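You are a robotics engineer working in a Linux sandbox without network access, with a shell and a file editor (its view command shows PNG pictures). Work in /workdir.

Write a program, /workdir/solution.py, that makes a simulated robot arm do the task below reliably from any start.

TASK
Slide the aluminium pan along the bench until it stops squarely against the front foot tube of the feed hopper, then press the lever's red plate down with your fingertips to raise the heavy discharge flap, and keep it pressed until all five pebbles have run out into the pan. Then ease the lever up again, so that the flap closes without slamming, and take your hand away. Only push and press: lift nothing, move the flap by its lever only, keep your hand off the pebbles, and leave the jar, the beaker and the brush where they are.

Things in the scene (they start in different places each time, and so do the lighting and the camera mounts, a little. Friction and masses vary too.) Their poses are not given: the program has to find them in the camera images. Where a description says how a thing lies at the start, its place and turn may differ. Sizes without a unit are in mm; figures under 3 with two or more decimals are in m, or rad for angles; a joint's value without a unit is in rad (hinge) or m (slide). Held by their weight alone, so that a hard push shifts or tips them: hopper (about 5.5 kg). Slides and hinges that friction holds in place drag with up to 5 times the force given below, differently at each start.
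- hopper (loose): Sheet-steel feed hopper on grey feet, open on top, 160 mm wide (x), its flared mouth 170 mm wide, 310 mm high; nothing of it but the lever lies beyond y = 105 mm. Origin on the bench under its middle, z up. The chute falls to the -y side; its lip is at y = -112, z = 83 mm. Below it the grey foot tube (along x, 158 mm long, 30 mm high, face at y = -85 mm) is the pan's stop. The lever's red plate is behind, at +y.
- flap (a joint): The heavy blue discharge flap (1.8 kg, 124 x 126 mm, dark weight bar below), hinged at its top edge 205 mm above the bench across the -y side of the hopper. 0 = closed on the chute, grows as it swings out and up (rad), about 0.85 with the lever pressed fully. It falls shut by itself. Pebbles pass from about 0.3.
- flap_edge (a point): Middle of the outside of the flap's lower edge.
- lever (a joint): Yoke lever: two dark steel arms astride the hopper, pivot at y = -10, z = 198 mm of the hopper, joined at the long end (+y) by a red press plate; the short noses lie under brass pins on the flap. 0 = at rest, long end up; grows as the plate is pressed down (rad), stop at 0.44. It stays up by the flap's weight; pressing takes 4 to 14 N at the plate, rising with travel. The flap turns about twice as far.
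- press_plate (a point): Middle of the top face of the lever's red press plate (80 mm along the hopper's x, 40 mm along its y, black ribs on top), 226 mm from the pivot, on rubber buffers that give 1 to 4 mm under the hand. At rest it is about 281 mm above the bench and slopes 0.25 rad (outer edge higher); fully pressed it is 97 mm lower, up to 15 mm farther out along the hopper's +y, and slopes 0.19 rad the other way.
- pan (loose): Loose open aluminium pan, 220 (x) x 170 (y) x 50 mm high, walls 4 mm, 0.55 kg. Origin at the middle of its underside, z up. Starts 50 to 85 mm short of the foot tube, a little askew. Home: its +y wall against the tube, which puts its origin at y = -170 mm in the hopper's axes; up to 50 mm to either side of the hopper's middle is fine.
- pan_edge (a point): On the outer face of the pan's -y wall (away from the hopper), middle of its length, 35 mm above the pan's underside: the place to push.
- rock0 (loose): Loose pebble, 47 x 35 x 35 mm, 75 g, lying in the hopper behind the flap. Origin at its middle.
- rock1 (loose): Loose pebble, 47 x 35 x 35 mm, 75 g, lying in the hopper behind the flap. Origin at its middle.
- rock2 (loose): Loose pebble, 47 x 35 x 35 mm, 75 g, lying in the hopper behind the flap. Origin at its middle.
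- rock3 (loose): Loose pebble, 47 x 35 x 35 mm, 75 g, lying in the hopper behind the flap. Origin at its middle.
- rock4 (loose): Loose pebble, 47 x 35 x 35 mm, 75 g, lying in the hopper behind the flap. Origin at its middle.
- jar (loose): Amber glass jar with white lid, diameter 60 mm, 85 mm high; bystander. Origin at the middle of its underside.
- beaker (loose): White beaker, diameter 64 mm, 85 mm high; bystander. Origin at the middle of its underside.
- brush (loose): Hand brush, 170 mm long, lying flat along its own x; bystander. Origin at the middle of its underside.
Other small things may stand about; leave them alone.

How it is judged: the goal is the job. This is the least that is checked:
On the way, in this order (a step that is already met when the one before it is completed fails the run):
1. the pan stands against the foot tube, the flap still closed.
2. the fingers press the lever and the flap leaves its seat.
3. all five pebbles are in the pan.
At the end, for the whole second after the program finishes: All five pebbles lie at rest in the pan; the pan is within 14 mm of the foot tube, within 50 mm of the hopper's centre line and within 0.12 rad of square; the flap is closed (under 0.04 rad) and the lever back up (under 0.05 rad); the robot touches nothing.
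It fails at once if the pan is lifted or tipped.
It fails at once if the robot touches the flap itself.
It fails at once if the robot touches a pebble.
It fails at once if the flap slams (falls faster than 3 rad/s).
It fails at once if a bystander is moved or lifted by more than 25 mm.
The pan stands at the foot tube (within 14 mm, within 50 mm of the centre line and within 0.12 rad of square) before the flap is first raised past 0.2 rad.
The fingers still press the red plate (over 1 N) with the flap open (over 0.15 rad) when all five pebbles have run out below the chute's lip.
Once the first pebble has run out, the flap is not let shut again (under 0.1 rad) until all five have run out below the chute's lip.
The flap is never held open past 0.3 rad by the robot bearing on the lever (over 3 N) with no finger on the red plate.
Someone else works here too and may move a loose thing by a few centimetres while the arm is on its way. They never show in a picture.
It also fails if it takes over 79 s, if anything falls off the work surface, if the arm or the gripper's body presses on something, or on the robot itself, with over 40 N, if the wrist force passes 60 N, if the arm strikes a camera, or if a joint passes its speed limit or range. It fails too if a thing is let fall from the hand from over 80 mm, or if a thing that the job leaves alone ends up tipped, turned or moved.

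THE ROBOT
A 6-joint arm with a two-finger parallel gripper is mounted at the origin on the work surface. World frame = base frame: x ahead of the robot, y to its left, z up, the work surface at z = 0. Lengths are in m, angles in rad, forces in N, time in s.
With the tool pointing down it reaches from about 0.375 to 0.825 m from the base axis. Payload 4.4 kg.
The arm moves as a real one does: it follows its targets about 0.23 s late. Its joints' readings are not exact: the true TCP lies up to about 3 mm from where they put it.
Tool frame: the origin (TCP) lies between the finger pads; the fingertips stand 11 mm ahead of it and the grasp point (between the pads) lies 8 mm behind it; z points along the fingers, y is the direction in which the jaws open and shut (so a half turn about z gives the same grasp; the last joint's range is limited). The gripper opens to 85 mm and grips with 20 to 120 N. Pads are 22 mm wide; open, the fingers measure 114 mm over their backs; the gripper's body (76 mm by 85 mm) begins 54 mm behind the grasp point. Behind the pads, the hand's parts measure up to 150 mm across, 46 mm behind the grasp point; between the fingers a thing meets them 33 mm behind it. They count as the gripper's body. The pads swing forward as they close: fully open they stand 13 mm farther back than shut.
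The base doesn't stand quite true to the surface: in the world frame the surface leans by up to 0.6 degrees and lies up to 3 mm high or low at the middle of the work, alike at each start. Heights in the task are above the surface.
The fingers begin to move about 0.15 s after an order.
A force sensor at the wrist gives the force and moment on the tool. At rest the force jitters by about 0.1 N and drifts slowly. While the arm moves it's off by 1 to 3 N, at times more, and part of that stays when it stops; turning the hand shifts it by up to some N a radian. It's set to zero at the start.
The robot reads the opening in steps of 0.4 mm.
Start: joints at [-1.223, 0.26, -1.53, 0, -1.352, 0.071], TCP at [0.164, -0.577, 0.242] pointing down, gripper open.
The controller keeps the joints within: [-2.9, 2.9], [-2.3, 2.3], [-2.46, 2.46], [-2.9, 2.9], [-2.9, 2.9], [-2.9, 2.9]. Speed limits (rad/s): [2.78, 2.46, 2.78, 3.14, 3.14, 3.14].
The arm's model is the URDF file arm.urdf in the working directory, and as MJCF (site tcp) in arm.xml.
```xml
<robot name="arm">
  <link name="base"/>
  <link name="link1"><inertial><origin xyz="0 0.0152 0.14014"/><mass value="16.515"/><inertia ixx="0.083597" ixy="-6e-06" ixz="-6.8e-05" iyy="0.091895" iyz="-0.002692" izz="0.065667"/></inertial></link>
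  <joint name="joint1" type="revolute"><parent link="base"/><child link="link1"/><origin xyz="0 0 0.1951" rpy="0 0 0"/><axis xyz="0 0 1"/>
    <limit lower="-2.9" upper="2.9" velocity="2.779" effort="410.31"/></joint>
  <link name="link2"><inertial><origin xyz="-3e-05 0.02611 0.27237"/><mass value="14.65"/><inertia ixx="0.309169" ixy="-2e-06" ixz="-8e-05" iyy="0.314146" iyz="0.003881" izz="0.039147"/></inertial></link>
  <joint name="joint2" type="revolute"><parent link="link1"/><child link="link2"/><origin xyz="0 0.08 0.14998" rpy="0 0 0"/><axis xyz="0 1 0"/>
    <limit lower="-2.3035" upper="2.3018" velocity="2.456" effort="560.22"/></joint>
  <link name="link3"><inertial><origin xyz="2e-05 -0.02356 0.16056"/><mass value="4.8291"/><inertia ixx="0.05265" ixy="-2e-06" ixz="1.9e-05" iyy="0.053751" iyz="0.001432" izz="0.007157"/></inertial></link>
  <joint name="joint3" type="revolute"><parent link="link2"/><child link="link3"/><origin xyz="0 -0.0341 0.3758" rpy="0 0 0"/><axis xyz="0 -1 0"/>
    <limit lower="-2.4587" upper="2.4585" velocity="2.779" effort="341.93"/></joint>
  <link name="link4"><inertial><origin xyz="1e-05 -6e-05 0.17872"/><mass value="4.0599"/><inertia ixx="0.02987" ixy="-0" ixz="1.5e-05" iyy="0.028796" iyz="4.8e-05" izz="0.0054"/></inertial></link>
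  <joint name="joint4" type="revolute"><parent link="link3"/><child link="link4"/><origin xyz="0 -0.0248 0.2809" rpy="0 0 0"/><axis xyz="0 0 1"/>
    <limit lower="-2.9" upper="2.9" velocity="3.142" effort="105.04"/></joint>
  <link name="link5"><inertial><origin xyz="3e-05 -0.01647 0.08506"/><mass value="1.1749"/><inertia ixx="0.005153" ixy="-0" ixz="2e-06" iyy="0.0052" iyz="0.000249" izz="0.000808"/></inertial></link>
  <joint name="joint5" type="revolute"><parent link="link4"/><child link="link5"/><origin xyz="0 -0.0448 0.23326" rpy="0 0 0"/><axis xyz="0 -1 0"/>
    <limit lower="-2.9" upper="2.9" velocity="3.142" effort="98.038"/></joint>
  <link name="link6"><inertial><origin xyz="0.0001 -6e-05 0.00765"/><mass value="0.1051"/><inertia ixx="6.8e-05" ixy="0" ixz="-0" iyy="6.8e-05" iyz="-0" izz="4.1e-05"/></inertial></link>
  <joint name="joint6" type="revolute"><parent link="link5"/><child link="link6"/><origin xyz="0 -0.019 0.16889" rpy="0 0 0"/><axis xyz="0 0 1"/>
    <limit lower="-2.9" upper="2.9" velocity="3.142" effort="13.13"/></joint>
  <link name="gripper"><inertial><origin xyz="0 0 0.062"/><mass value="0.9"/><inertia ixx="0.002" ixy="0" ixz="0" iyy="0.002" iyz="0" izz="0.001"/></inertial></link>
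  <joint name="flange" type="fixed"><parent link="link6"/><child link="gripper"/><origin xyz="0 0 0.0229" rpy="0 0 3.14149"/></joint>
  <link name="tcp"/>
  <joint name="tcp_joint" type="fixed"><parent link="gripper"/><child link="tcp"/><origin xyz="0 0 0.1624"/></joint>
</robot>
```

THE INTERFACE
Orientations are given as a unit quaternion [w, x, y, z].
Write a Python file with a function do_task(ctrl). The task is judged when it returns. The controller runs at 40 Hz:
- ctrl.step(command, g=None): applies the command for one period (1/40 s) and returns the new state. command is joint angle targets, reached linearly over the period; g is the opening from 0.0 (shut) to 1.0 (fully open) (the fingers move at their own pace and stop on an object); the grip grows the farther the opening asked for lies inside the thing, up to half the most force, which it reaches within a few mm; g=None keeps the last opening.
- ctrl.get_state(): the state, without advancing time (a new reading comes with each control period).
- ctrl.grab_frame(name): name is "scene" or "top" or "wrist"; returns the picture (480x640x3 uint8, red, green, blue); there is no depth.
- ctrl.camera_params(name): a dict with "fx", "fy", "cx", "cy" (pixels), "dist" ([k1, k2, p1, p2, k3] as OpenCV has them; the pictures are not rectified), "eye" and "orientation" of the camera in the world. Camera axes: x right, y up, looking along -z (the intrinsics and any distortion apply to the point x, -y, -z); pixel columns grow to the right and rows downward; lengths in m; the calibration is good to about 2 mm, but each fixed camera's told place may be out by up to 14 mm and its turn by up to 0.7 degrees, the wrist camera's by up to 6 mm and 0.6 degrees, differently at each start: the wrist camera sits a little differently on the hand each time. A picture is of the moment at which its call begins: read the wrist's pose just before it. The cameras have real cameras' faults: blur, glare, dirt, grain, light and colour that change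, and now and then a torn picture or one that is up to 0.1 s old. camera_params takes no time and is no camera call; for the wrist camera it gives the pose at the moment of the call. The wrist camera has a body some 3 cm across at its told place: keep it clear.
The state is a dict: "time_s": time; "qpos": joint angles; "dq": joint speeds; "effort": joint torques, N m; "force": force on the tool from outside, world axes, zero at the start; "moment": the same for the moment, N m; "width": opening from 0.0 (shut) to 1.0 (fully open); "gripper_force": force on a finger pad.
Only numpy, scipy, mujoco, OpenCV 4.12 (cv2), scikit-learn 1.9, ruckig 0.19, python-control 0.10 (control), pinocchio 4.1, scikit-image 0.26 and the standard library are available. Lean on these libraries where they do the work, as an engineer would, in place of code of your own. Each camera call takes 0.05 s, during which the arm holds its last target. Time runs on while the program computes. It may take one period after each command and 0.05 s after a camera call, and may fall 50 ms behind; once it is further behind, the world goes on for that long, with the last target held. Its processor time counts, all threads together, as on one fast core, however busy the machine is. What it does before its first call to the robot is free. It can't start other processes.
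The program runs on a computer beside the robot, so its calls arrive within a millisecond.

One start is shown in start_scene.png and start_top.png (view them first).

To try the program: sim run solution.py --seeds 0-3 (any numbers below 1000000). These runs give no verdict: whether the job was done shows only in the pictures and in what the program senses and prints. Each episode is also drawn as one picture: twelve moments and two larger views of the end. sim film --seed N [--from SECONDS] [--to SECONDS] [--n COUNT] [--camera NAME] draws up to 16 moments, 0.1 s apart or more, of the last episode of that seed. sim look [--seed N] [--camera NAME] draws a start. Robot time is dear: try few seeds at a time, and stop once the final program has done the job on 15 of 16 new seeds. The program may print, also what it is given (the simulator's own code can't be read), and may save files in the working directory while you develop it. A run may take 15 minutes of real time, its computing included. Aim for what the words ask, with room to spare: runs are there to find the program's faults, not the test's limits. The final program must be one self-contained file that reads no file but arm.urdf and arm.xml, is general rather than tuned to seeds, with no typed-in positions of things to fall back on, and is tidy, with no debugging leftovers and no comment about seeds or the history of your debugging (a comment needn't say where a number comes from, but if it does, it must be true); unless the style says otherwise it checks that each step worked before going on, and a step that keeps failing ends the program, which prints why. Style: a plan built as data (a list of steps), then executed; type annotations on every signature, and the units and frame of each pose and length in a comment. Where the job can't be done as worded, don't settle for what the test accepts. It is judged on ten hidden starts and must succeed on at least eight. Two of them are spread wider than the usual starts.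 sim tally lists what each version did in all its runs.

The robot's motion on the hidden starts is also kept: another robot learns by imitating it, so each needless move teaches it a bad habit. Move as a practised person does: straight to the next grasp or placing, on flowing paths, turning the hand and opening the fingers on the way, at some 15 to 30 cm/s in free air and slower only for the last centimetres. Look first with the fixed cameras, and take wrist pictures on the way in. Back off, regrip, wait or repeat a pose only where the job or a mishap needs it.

View /workdir/start_scene.png

View /workdir/start_top.png

```bash
cd /workdir; ls -la; cat arm.xml; sim --help; nproc
```

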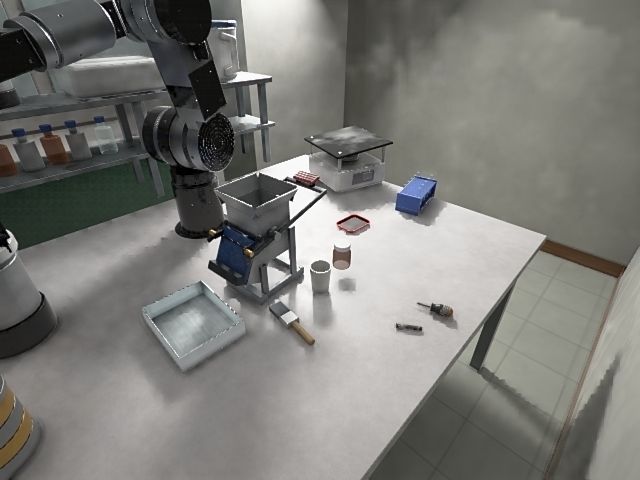

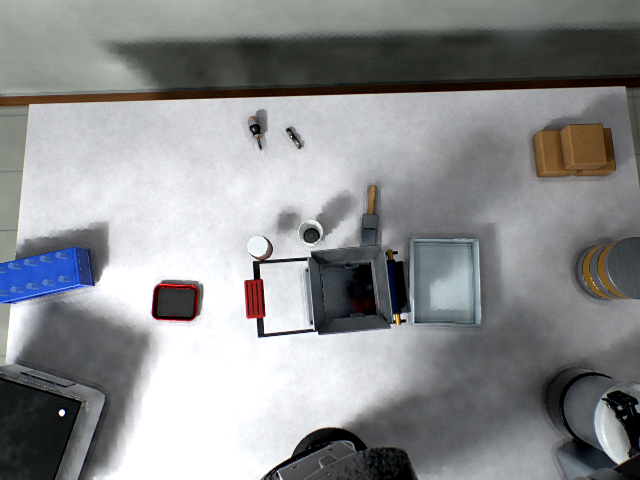

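```text
total 792
drwxr-xr-x  3 agent agent   4096 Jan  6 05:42 .
drwxr-xr-x 23 root  root    4096 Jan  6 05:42 ..
-rw-r--r--  1 agent agent   3039 Jan  1  1970 arm.urdf
-rw-r--r--  1 agent agent   2074 Jan  1  1970 arm.xml
drwxr-xr-x  2 agent agent   4096 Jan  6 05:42 pics
-rw-r--r--  1 agent agent 354111 Jan  1  1970 start_scene.png
-rw-r--r--  1 agent agent 430511 Jan  1  1970 start_top.png
<mujoco model="arm">
  <compiler angle="radian" eulerseq="XYZ"/>
  <worldbody>
    <body name="link1" pos="0 0 0.1951" euler="0 0 0">
      <joint name="joint1" axis="0 0 1" range="-2.9 2.9" armature="19.8"/>
      <inertial pos="0 0.0152 0.14014" mass="16.515" fullinertia="0.083597 0.091895 0.065667 -6e-06 -6.8e-05 -0.002692"/>
      <body name="link2" pos="0 0.08 0.14998" euler="0 0 0">
        <joint name="joint2" axis="0 1 0" range="-2.3035 2.3018" armature="60.9"/>
        <inertial pos="-3e-05 0.02611 0.27237" mass="14.65" fullinertia="0.309169 0.314146 0.039147 -2e-06 -8e-05 0.003881"/>
        <body name="link3" pos="0 -0.0341 0.3758" euler="0 0 0">
          <joint name="joint3" axis="0 -1 0" range="-2.4587 2.4585" armature="18.8"/>
          <inertial pos="2e-05 -0.02356 0.16056" mass="4.8291" fullinertia="0.05265 0.053751 0.007157 -2e-06 1.9e-05 0.001432"/>
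          <body name="link4" pos="0 -0.0248 0.2809" euler="0 0 0">
            <joint name="joint4" axis="0 0 1" range="-2.9 2.9" armature="0.999"/>
            <inertial pos="1e-05 -6e-05 0.17872" mass="4.0599" fullinertia="0.02987 0.028796 0.0054 -0 1.5e-05 4.8e-05"/>
            <body name="link5" pos="0 -0.0448 0.23326" euler="0 0 0">
              <joint name="joint5" axis="0 -1 0" range="-2.9 2.9" armature="0.68"/>
              <inertial pos="3e-05 -0.01647 0.08506" mass="1.1749" fullinertia="0.005153 0.0052 0.000808 -0 2e-06 0.000249"/>
              <body name="link6" pos="0 -0.019 0.16889" euler="0 0 0">
                <joint name="joint6" axis="0 0 1" range="-2.9 2.9" armature="0.0923"/>
                <inertial pos="0.0001 -6e-05 0.00765" mass="0.1051" fullinertia="6.8e-05 6.8e-05 4.1e-05 0 -0 -0"/>
                <body name="gripper" pos="0 0 0.0229" euler="0 0 3.14149">
                  <inertial pos="0 0 0.062" mass="0.9" diaginertia="0.002 0.002 0.001"/>
                  <site name="tcp" pos="0 0 0.1624"/>
                </body>
              </body>
            </body>
          </body>
        </body>
      </body>
    </body>
  </worldbody>
</mujoco>usage: sim [-h] {run,look,film,tally} ...

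positional arguments:
  {run,look,film,tally}

options:
  -h, --help            show this help message and exit
4
```

```bash
cd /workdir; ls pics; for c in run look film tally; do sim $c --help; done; sim tally
```

```text
usage: sim run [-h] [--seeds SEEDS] [--film] program

positional arguments:
  program

options:
  -h, --help     show this help message and exit
  --seeds SEEDS
  --film
usage: sim look [-h] [--seed SEED] [--camera CAMERA]

options:
  -h, --help       show this help message and exit
  --seed SEED
  --camera CAMERA
usage: sim film [-h] [--seed SEED] [--from START] [--to STOP] [--n N]
                [--camera CAMERA]

options:
  -h, --help       show this help message and exit
  --seed SEED
  --from START
  --to STOP
  --n N
  --camera CAMERA
usage: sim tally [-h] [program]

positional arguments:
  program

options:
  -h, --help  show this help message and exit
no runs yet
```

```bash
cd /workdir; mkdir -p dev/data; cat > dev/cap.py <<'E'
import numpy as np, pickle, os, time
def do_task(ctrl):
    d={}
    for n in ("top","scene","wrist"):
        d[n]=(ctrl.camera_params(n),[ctrl.grab_frame(n) for _ in range(3)])
        print(n,d[n][0])
    d['state']=ctrl.get_state(); print(d['state'])
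    pickle.dump(d,open(f"/workdir/dev/data/cap_{d['top'][0]['eye'][0]:.6f}.pkl","wb"))
E
time sim run dev/cap.py --seeds 0-1; ls dev/data pics
```

```text
seed 0: ran (1.75 s)
  peaks (forces smoothed over 0.04 s; joint_speed as a share of its limit): {'wrist_N': 0.02, 'joint_speed': 0.0}
  printed:
    top {'fx': 489.59, 'fy': 489.59, 'cx': 316.41, 'cy': 217.19, 'dist': array([0., 0., 0., 0., 0.]), 'eye': array([ 4.26152227e-01, -1.28142500e-03,  1.30551202e+00]), 'orientation': array([-0.69965385, -0.06321127,  0.06324849,  0.7088642 ])}
    scene {'fx': 348.66666666666663, 'fy': 348.66666666666663, 'cx': 319.8333333333333, 'cy': 239.83333333333334, 'dist': array([0., 0., 0., 0., 0.]), 'eye': array([ 1.13791623, -0.53461686,  0.72354018]), 'orientation': array([0.82525016, 0.42429685, 0.17152666, 0.33092743])}
    wrist {'fx': 434.15999999999997, 'fy': 435.4266666666666, 'cx': 319.5, 'cy': 239.5, 'dist': array([-0.08095,  0.06   ,  0.     ,  0.     ,  0.     ]), 'eye': array([ 0.16661434, -0.65218045,  0.3736347 ]), 'orientation': array([-0.13639702,  0.01984379, -0.1433782 ,  0.98002284])}
    {'time_s': 0.45, 'qpos': array([-1.22279969e+00,  2.60507030e-01, -1.53045114e+00,  8.06088366e-05,
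           -1.35169819e+00,  7.13062964e-02]), 'dq': array([ 0.00086508, -0.0003303 ,  0.00029732, -0.00014499, -0.0002792 ,
            0.00026082]), 'effort': array([ 3.73438621e-01, -7.94098880e+01,  3.60206979e+01, -1.27687222e+00,
           -5.54297937e-03,  5.05884391e-04]), 'force': array([ 0.10071314, -0.03599465,  0.07381577]), 'moment': array([-0.00953703, -0.01063434, -0.00519098]), 'gripper_force': 0.0, 'width': 0.9988875878220139}
seed 1: ran (1.75 s)
  peaks (forces smoothed over 0.04 s; joint_speed as a share of its limit): {'wrist_N': 0.02, 'joint_speed': 0.0}
  printed:
    top {'fx': 489.59, 'fy': 489.59, 'cx': 316.41, 'cy': 217.19, 'dist': array([0., 0., 0., 0., 0.]), 'eye': array([0.39889534, 0.01227669, 1.32051453]), 'orientation': array([-0.68853537, -0.07066745,  0.06194864,  0.71908798])}
    scene {'fx': 348.66666666666663, 'fy': 348.66666666666663, 'cx': 319.8333333333333, 'cy': 239.83333333333334, 'dist': array([0., 0., 0., 0., 0.]), 'eye': array([ 1.14372586, -0.5535874 ,  0.67740178]), 'orientation': array([0.81859144, 0.44327053, 0.17122151, 0.32264918])}
    wrist {'fx': 434.15999999999997, 'fy': 435.4266666666666, 'cx': 319.5, 'cy': 239.5, 'dist': array([-0.08095,  0.06   ,  0.     ,  0.     ,  0.     ]), 'eye': array([ 0.16661196, -0.65218097,  0.37363705]), 'orientation': array([-0.13639702,  0.01984379, -0.1433782 ,  0.98002284])}
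    {'time_s': 0.45, 'qpos': array([-1.22281625e+00,  2.60494718e-01, -1.53044997e+00,  6.54378490e-05,
           -1.35169543e+00,  7.12844791e-02]), 'dq': array([-2.14204978e-05,  5.61691395e-04,  8.28268441e-04,  6.09902455e-04,
           -6.15862970e-05,  4.36313817e-04]), 'effort': array([ 3.72764412e-01, -7.94145026e+01,  3.60357811e+01, -1.28655581e+00,
           -4.91202495e-03, -3.08955727e-03]), 'force': array([-0.0147525 ,  0.00071875,  0.1777508 ]), 'moment': array([ 0.00458546, -0.00636686, -0.00320238]), 'gripper_force': 0.0, 'width': 0.9988875878220139}
2 run
dev/data:
cap_0.398895.pkl
cap_0.426152.pkl

pics:

real	0m6.453s
user	0m0.025s
sys	0m0.000s
```

```bash
cd /workdir; sed -i 's/        print(n,d\[n\]\[0\])/        pass/; s/; print(d\[.state.\])/; print("%.6f"%d["top"][0]["eye"][0])/' dev/cap.py; sim run dev/cap.py --seeds 2-15 > dev/cap.log; python3 - <<'E'
import re,os,pickle,cv2,numpy as np
t=open('dev/cap.log').read()
m=re.findall(r'seed (\d+):.*?printed:\s+([\d.]+)',t,re.S)+[('0','0.426152'),('1','0.398895')]
for s,k in m: os.rename(f'dev/data/cap_{k}.pkl',f'dev/data/s{s}.pkl')
for cam in('top','scene'):
  for b in range(2):
    ims=[pickle.load(open(f'dev/data/s{s}.pkl','rb'))[cam][1][0] for s in range(b*8,b*8+8)]
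    ims.append(pickle.load(open(f'dev/data/s{b}.pkl','rb'))['wrist'][1][0])
    cv2.imwrite(f'dev/{cam}{b}.png',np.vstack([np.hstack(ims[i*3:i*3+3]) for i in range(3)])[:,:,::-1])
E
ls . pics
```

View /workdir/dev/top0.png

View /workdir/dev/top1.png

View /workdir/dev/scene0.png

```text
.:
arm.urdf
arm.xml
dev
pics
start_scene.png
start_top.png

pics:
```

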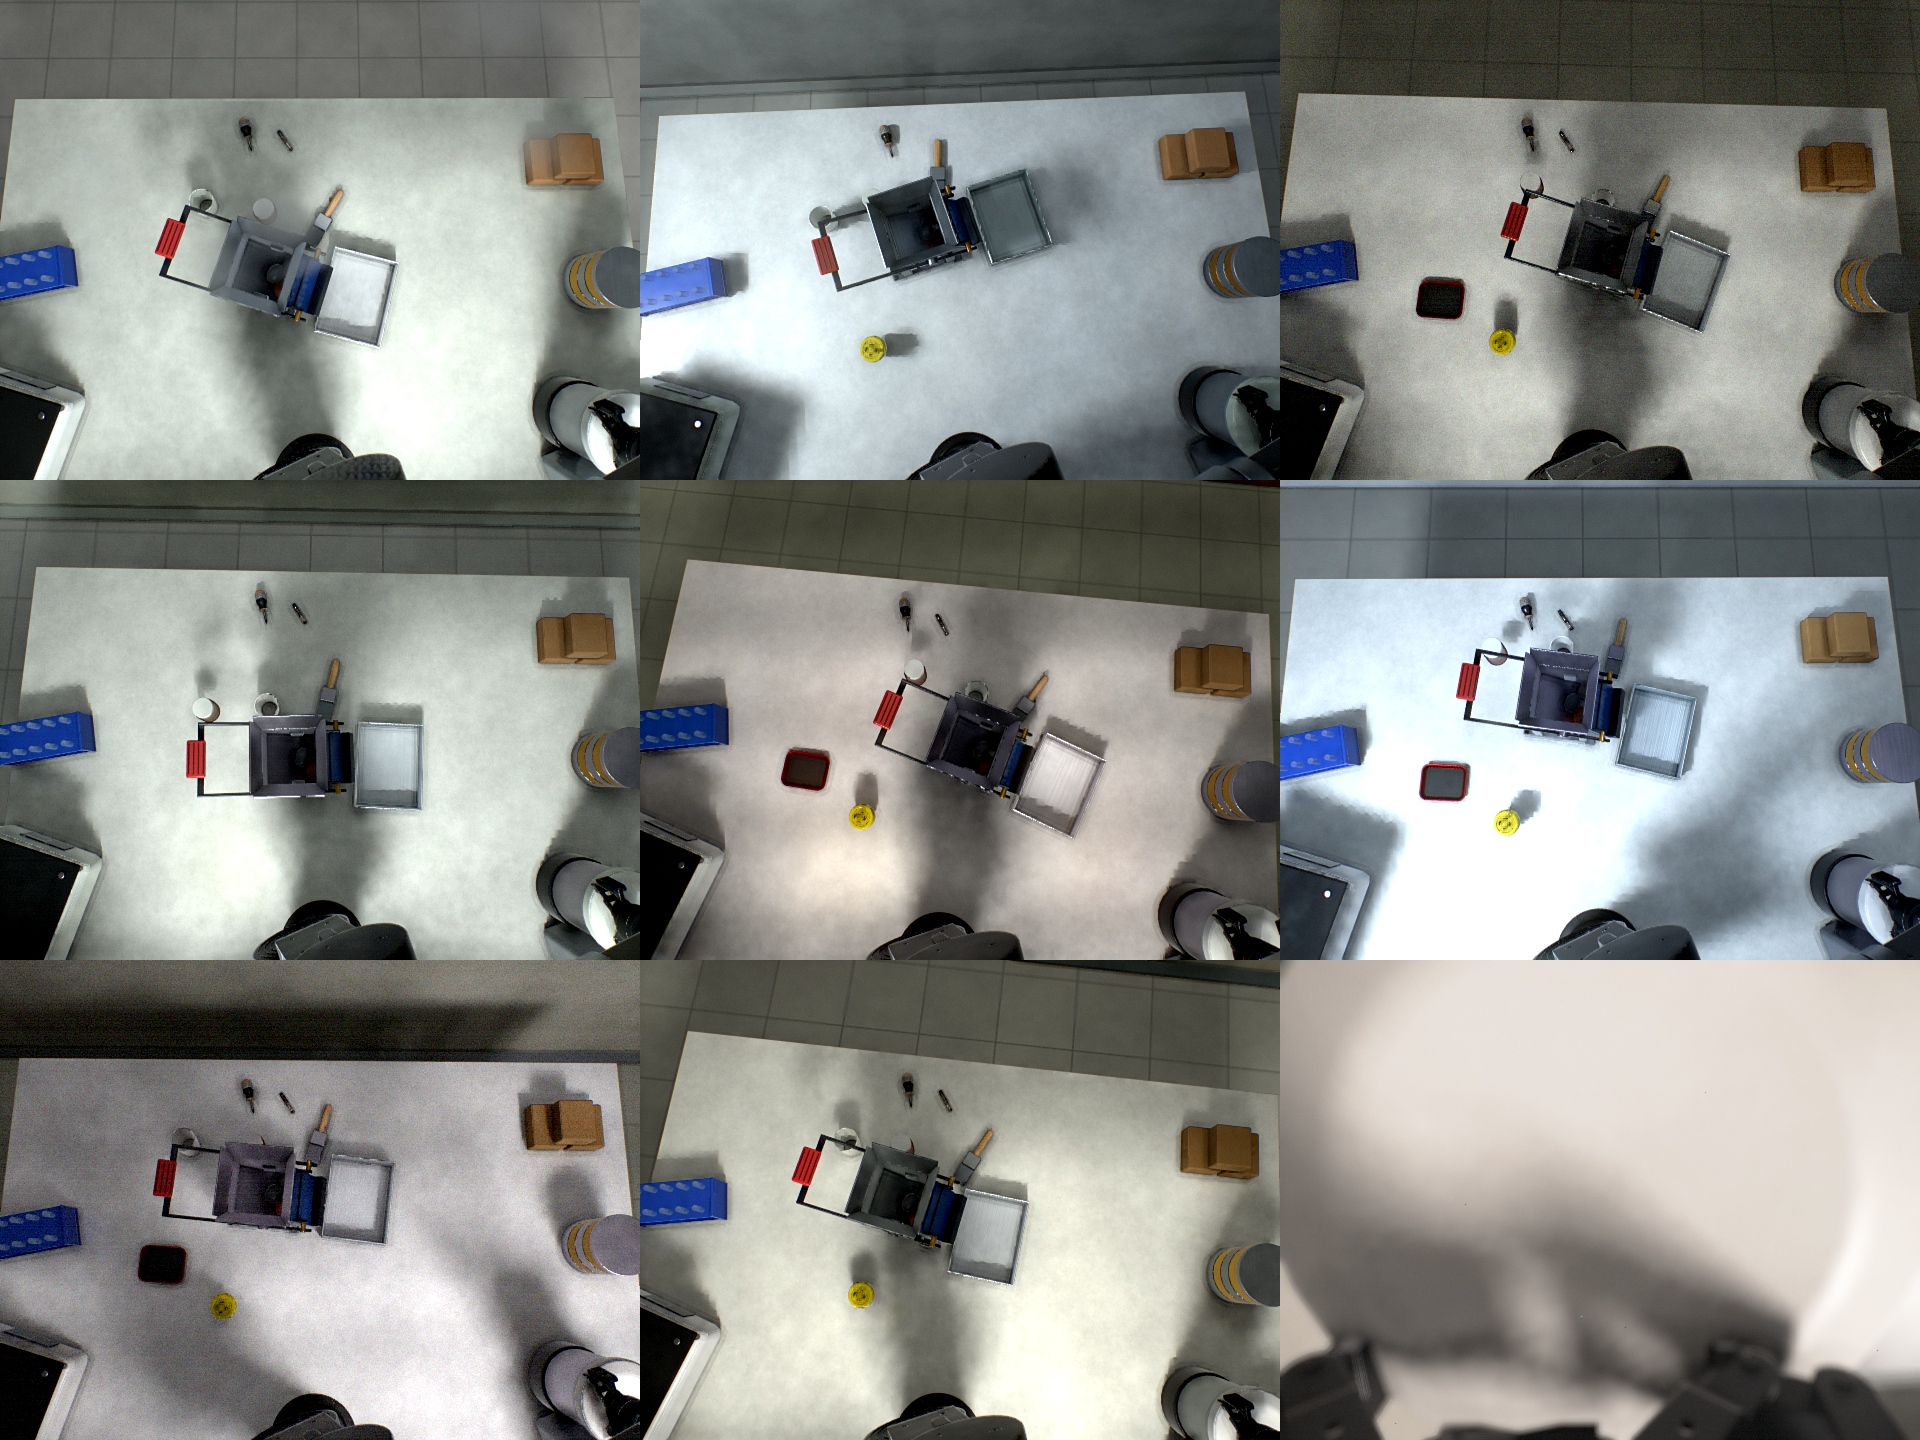

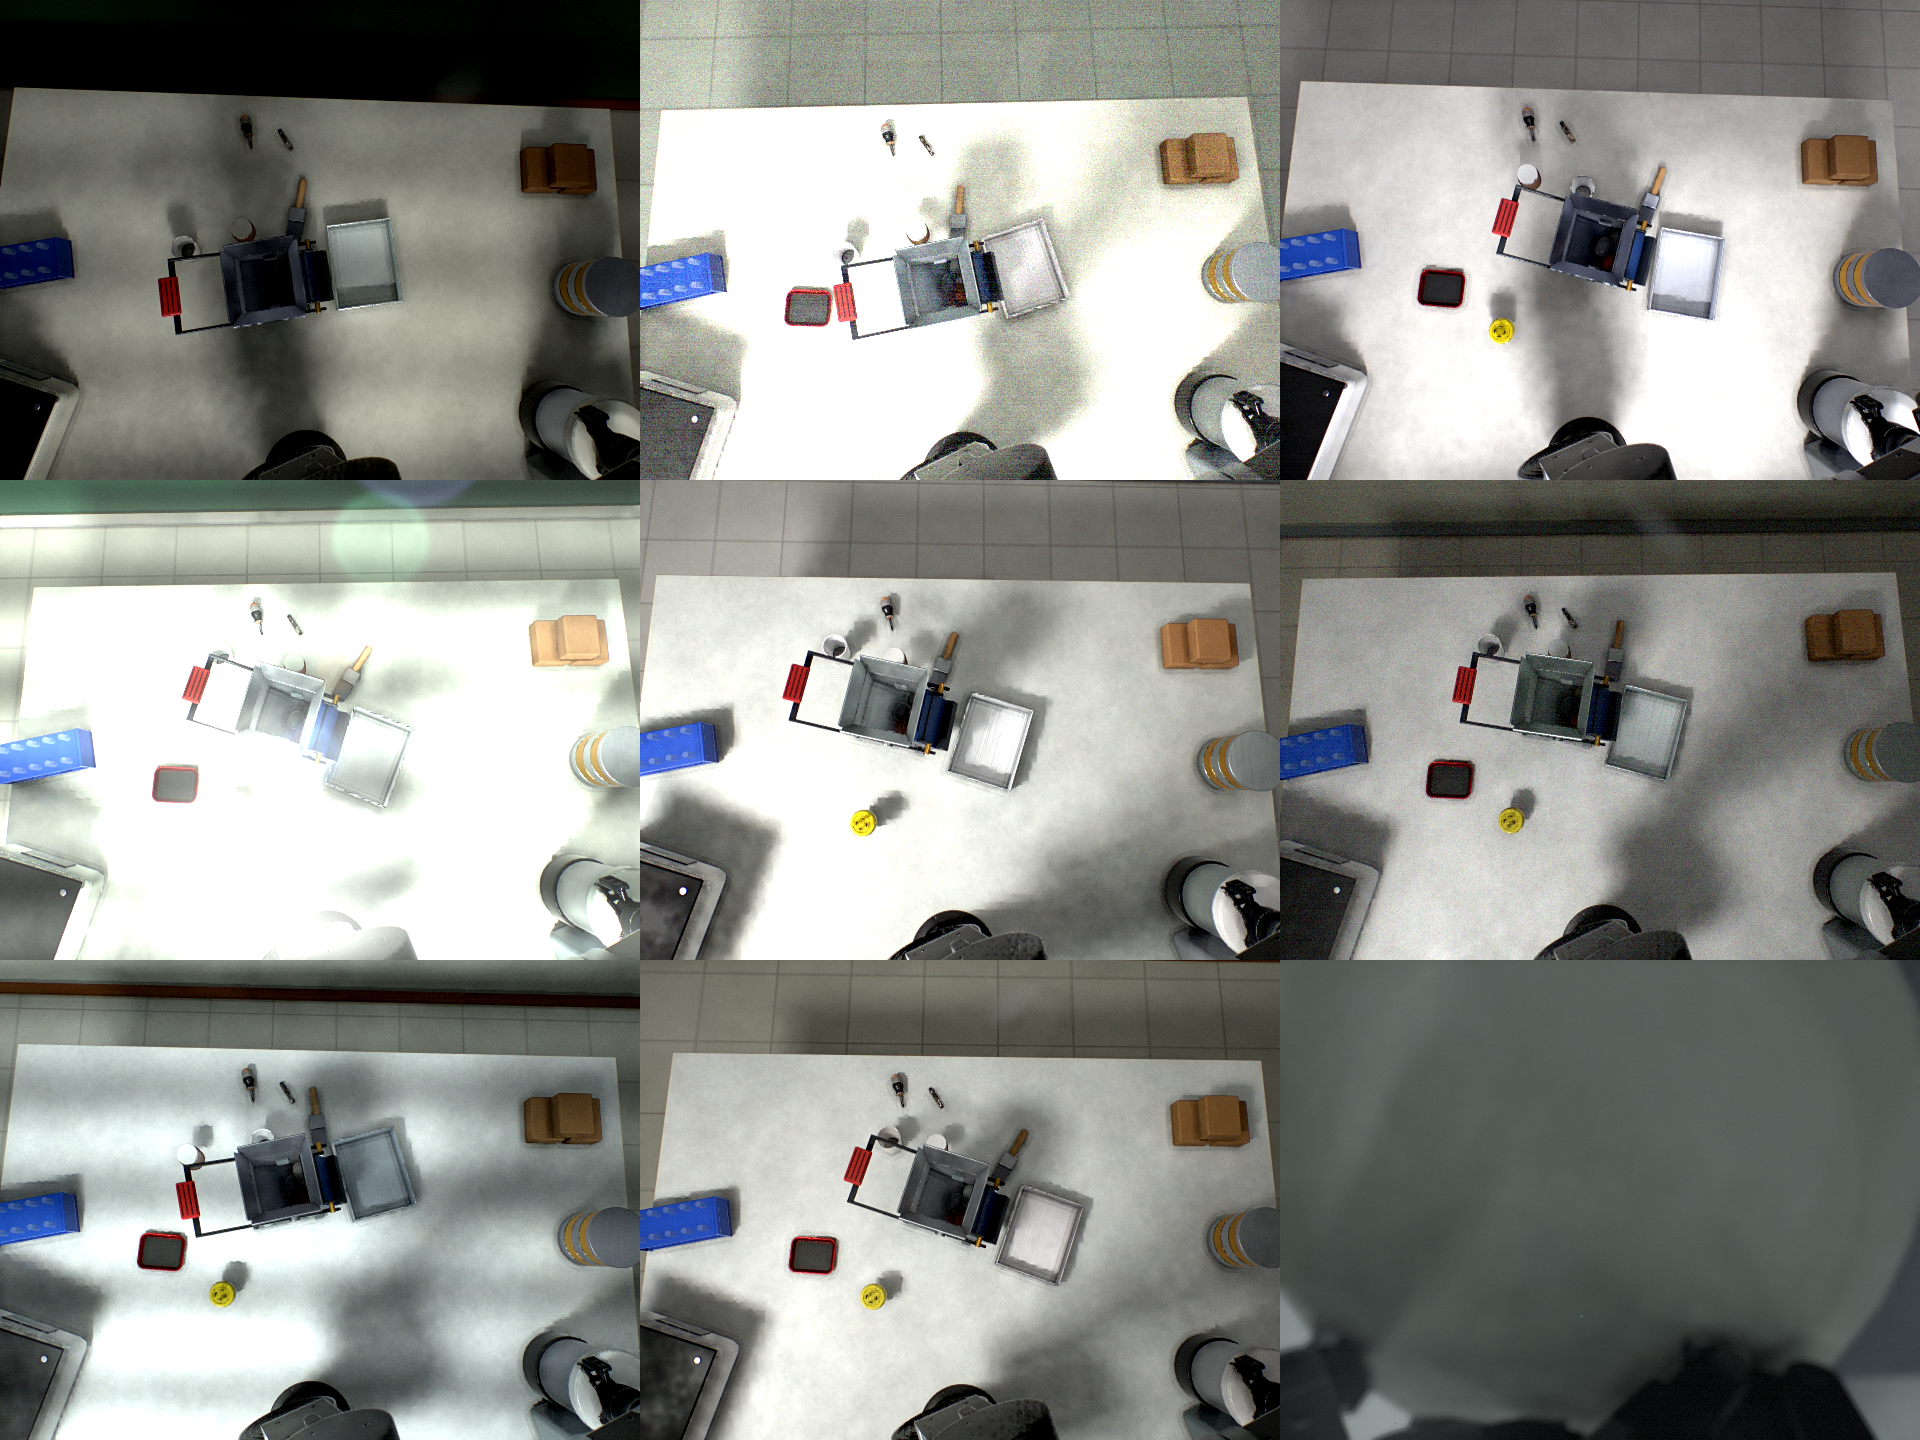

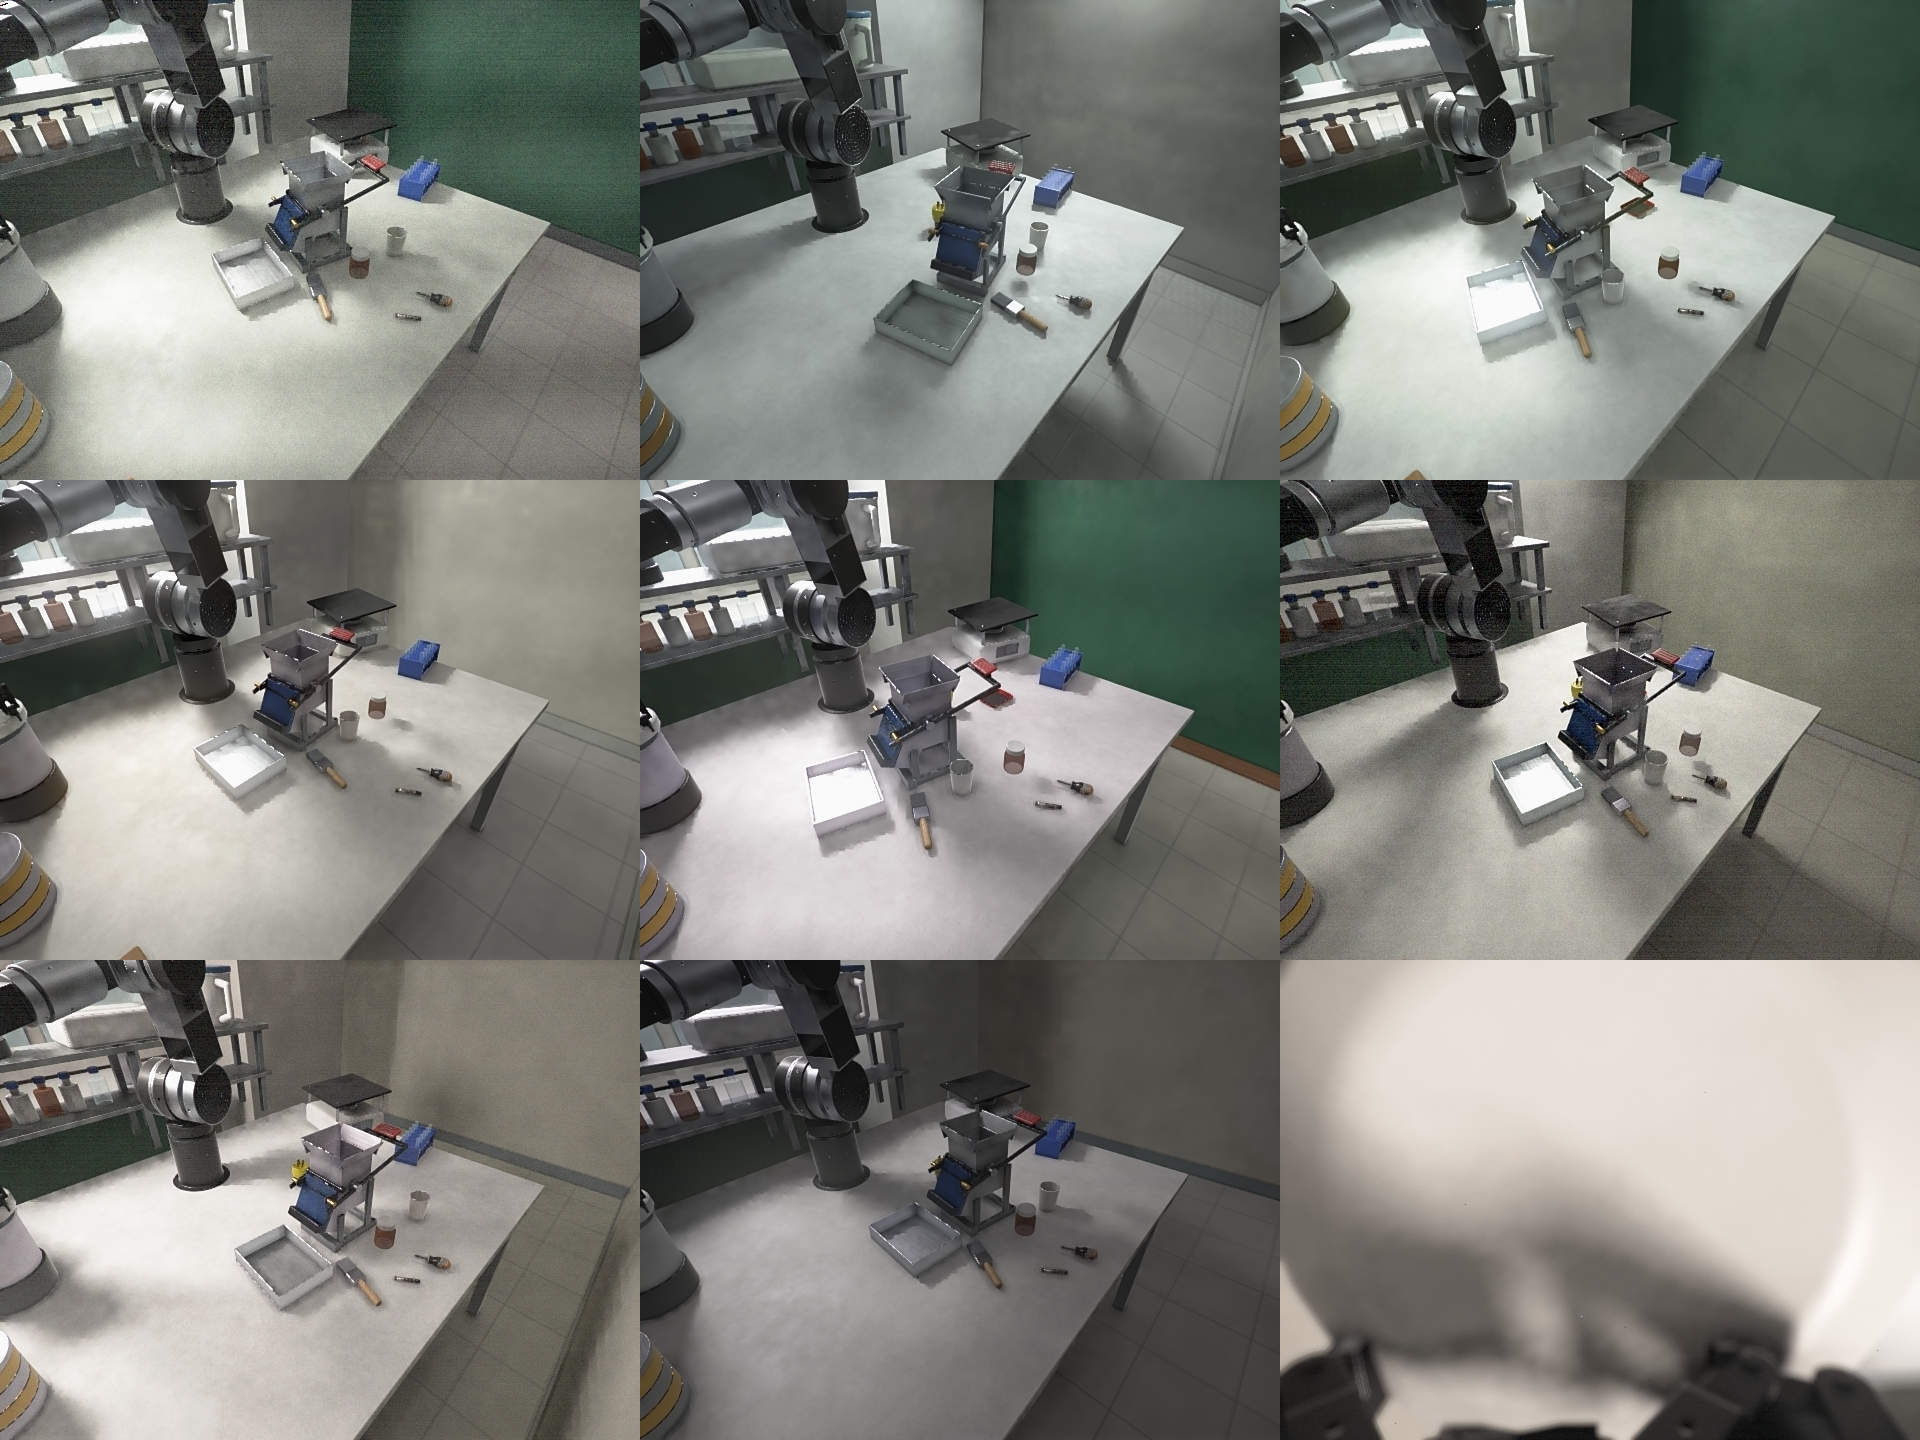

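```bash
cd /workdir; cat > dev/u.py <<'E'
import pickle,cv2,numpy as np
from scipy.spatial.transform import Rotation as Ro
def load(s): return pickle.load(open(f'/workdir/dev/data/s{s}.pkl','rb'))
def RR(c): return Ro.from_quat(c['orientation'],scalar_first=True).as_matrix()@np.diag([1,-1,-1])
def proj(c,P):
    p=(np.asarray(P)-c['eye'])@RR(c); return np.stack([c['fx']*p[...,0]/p[...,2]+c['cx'],c['fy']*p[...,1]/p[...,2]+c['cy']],-1)
def back(c,uv,z):
    d=RR(c)@np.array([(uv[0]-c['cx'])/c['fx'],(uv[1]-c['cy'])/c['fy'],1]); return c['eye']+d*(z-c['eye'][2])/d[2]
E
cd dev; python3 - <<'E'
from u import *
o=[]
for s,(a,b),(c_,d_) in((3,(180,190),(170,120)),(12,(135,135),(190,120))):
    d=load(s)
    t=np.mean(d['top'][1],0).astype('u1')[b:b+190,a:a+270]; sc=np.mean(d['scene'][1],0).astype('u1')[d_:d_+228,c_:c_+240]
    o.append(np.hstack([cv2.resize(t,None,fx=4,fy=4,interpolation=cv2.INTER_CUBIC),cv2.resize(sc,(800,760),interpolation=cv2.INTER_CUBIC)]))
cv2.imwrite('z.png',np.vstack(o)[:,:,::-1])
d=load(3);c=d['top'][0]
print(back(c,(580,410),0),[back(c,(618,432),z) for z in(.15,.2,.25)],back(c,(600,280),0),back(c,(195,279),.281), back(load(2)['top'][0],(222,342),.05))
E
sim look --seed 3 --camera x; sim film --seed 3 --n 2
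```

View /workdir/dev/z.png

```text
[ 0.14487963 -0.67503761  0.        ] [array([ 0.13097499, -0.68190321,  0.15      ]), array([ 0.14358777, -0.65271554,  0.2       ]), array([ 0.15620054, -0.62352787,  0.25      ])] [ 0.48106309 -0.74834283  0.        ] [0.45224581 0.27386596 0.281     ] [0.33375554 0.2338172  0.05      ]
picture: /workdir/dev/pics/part_0_3.png
refused: cameras: scene, top, wrist
```

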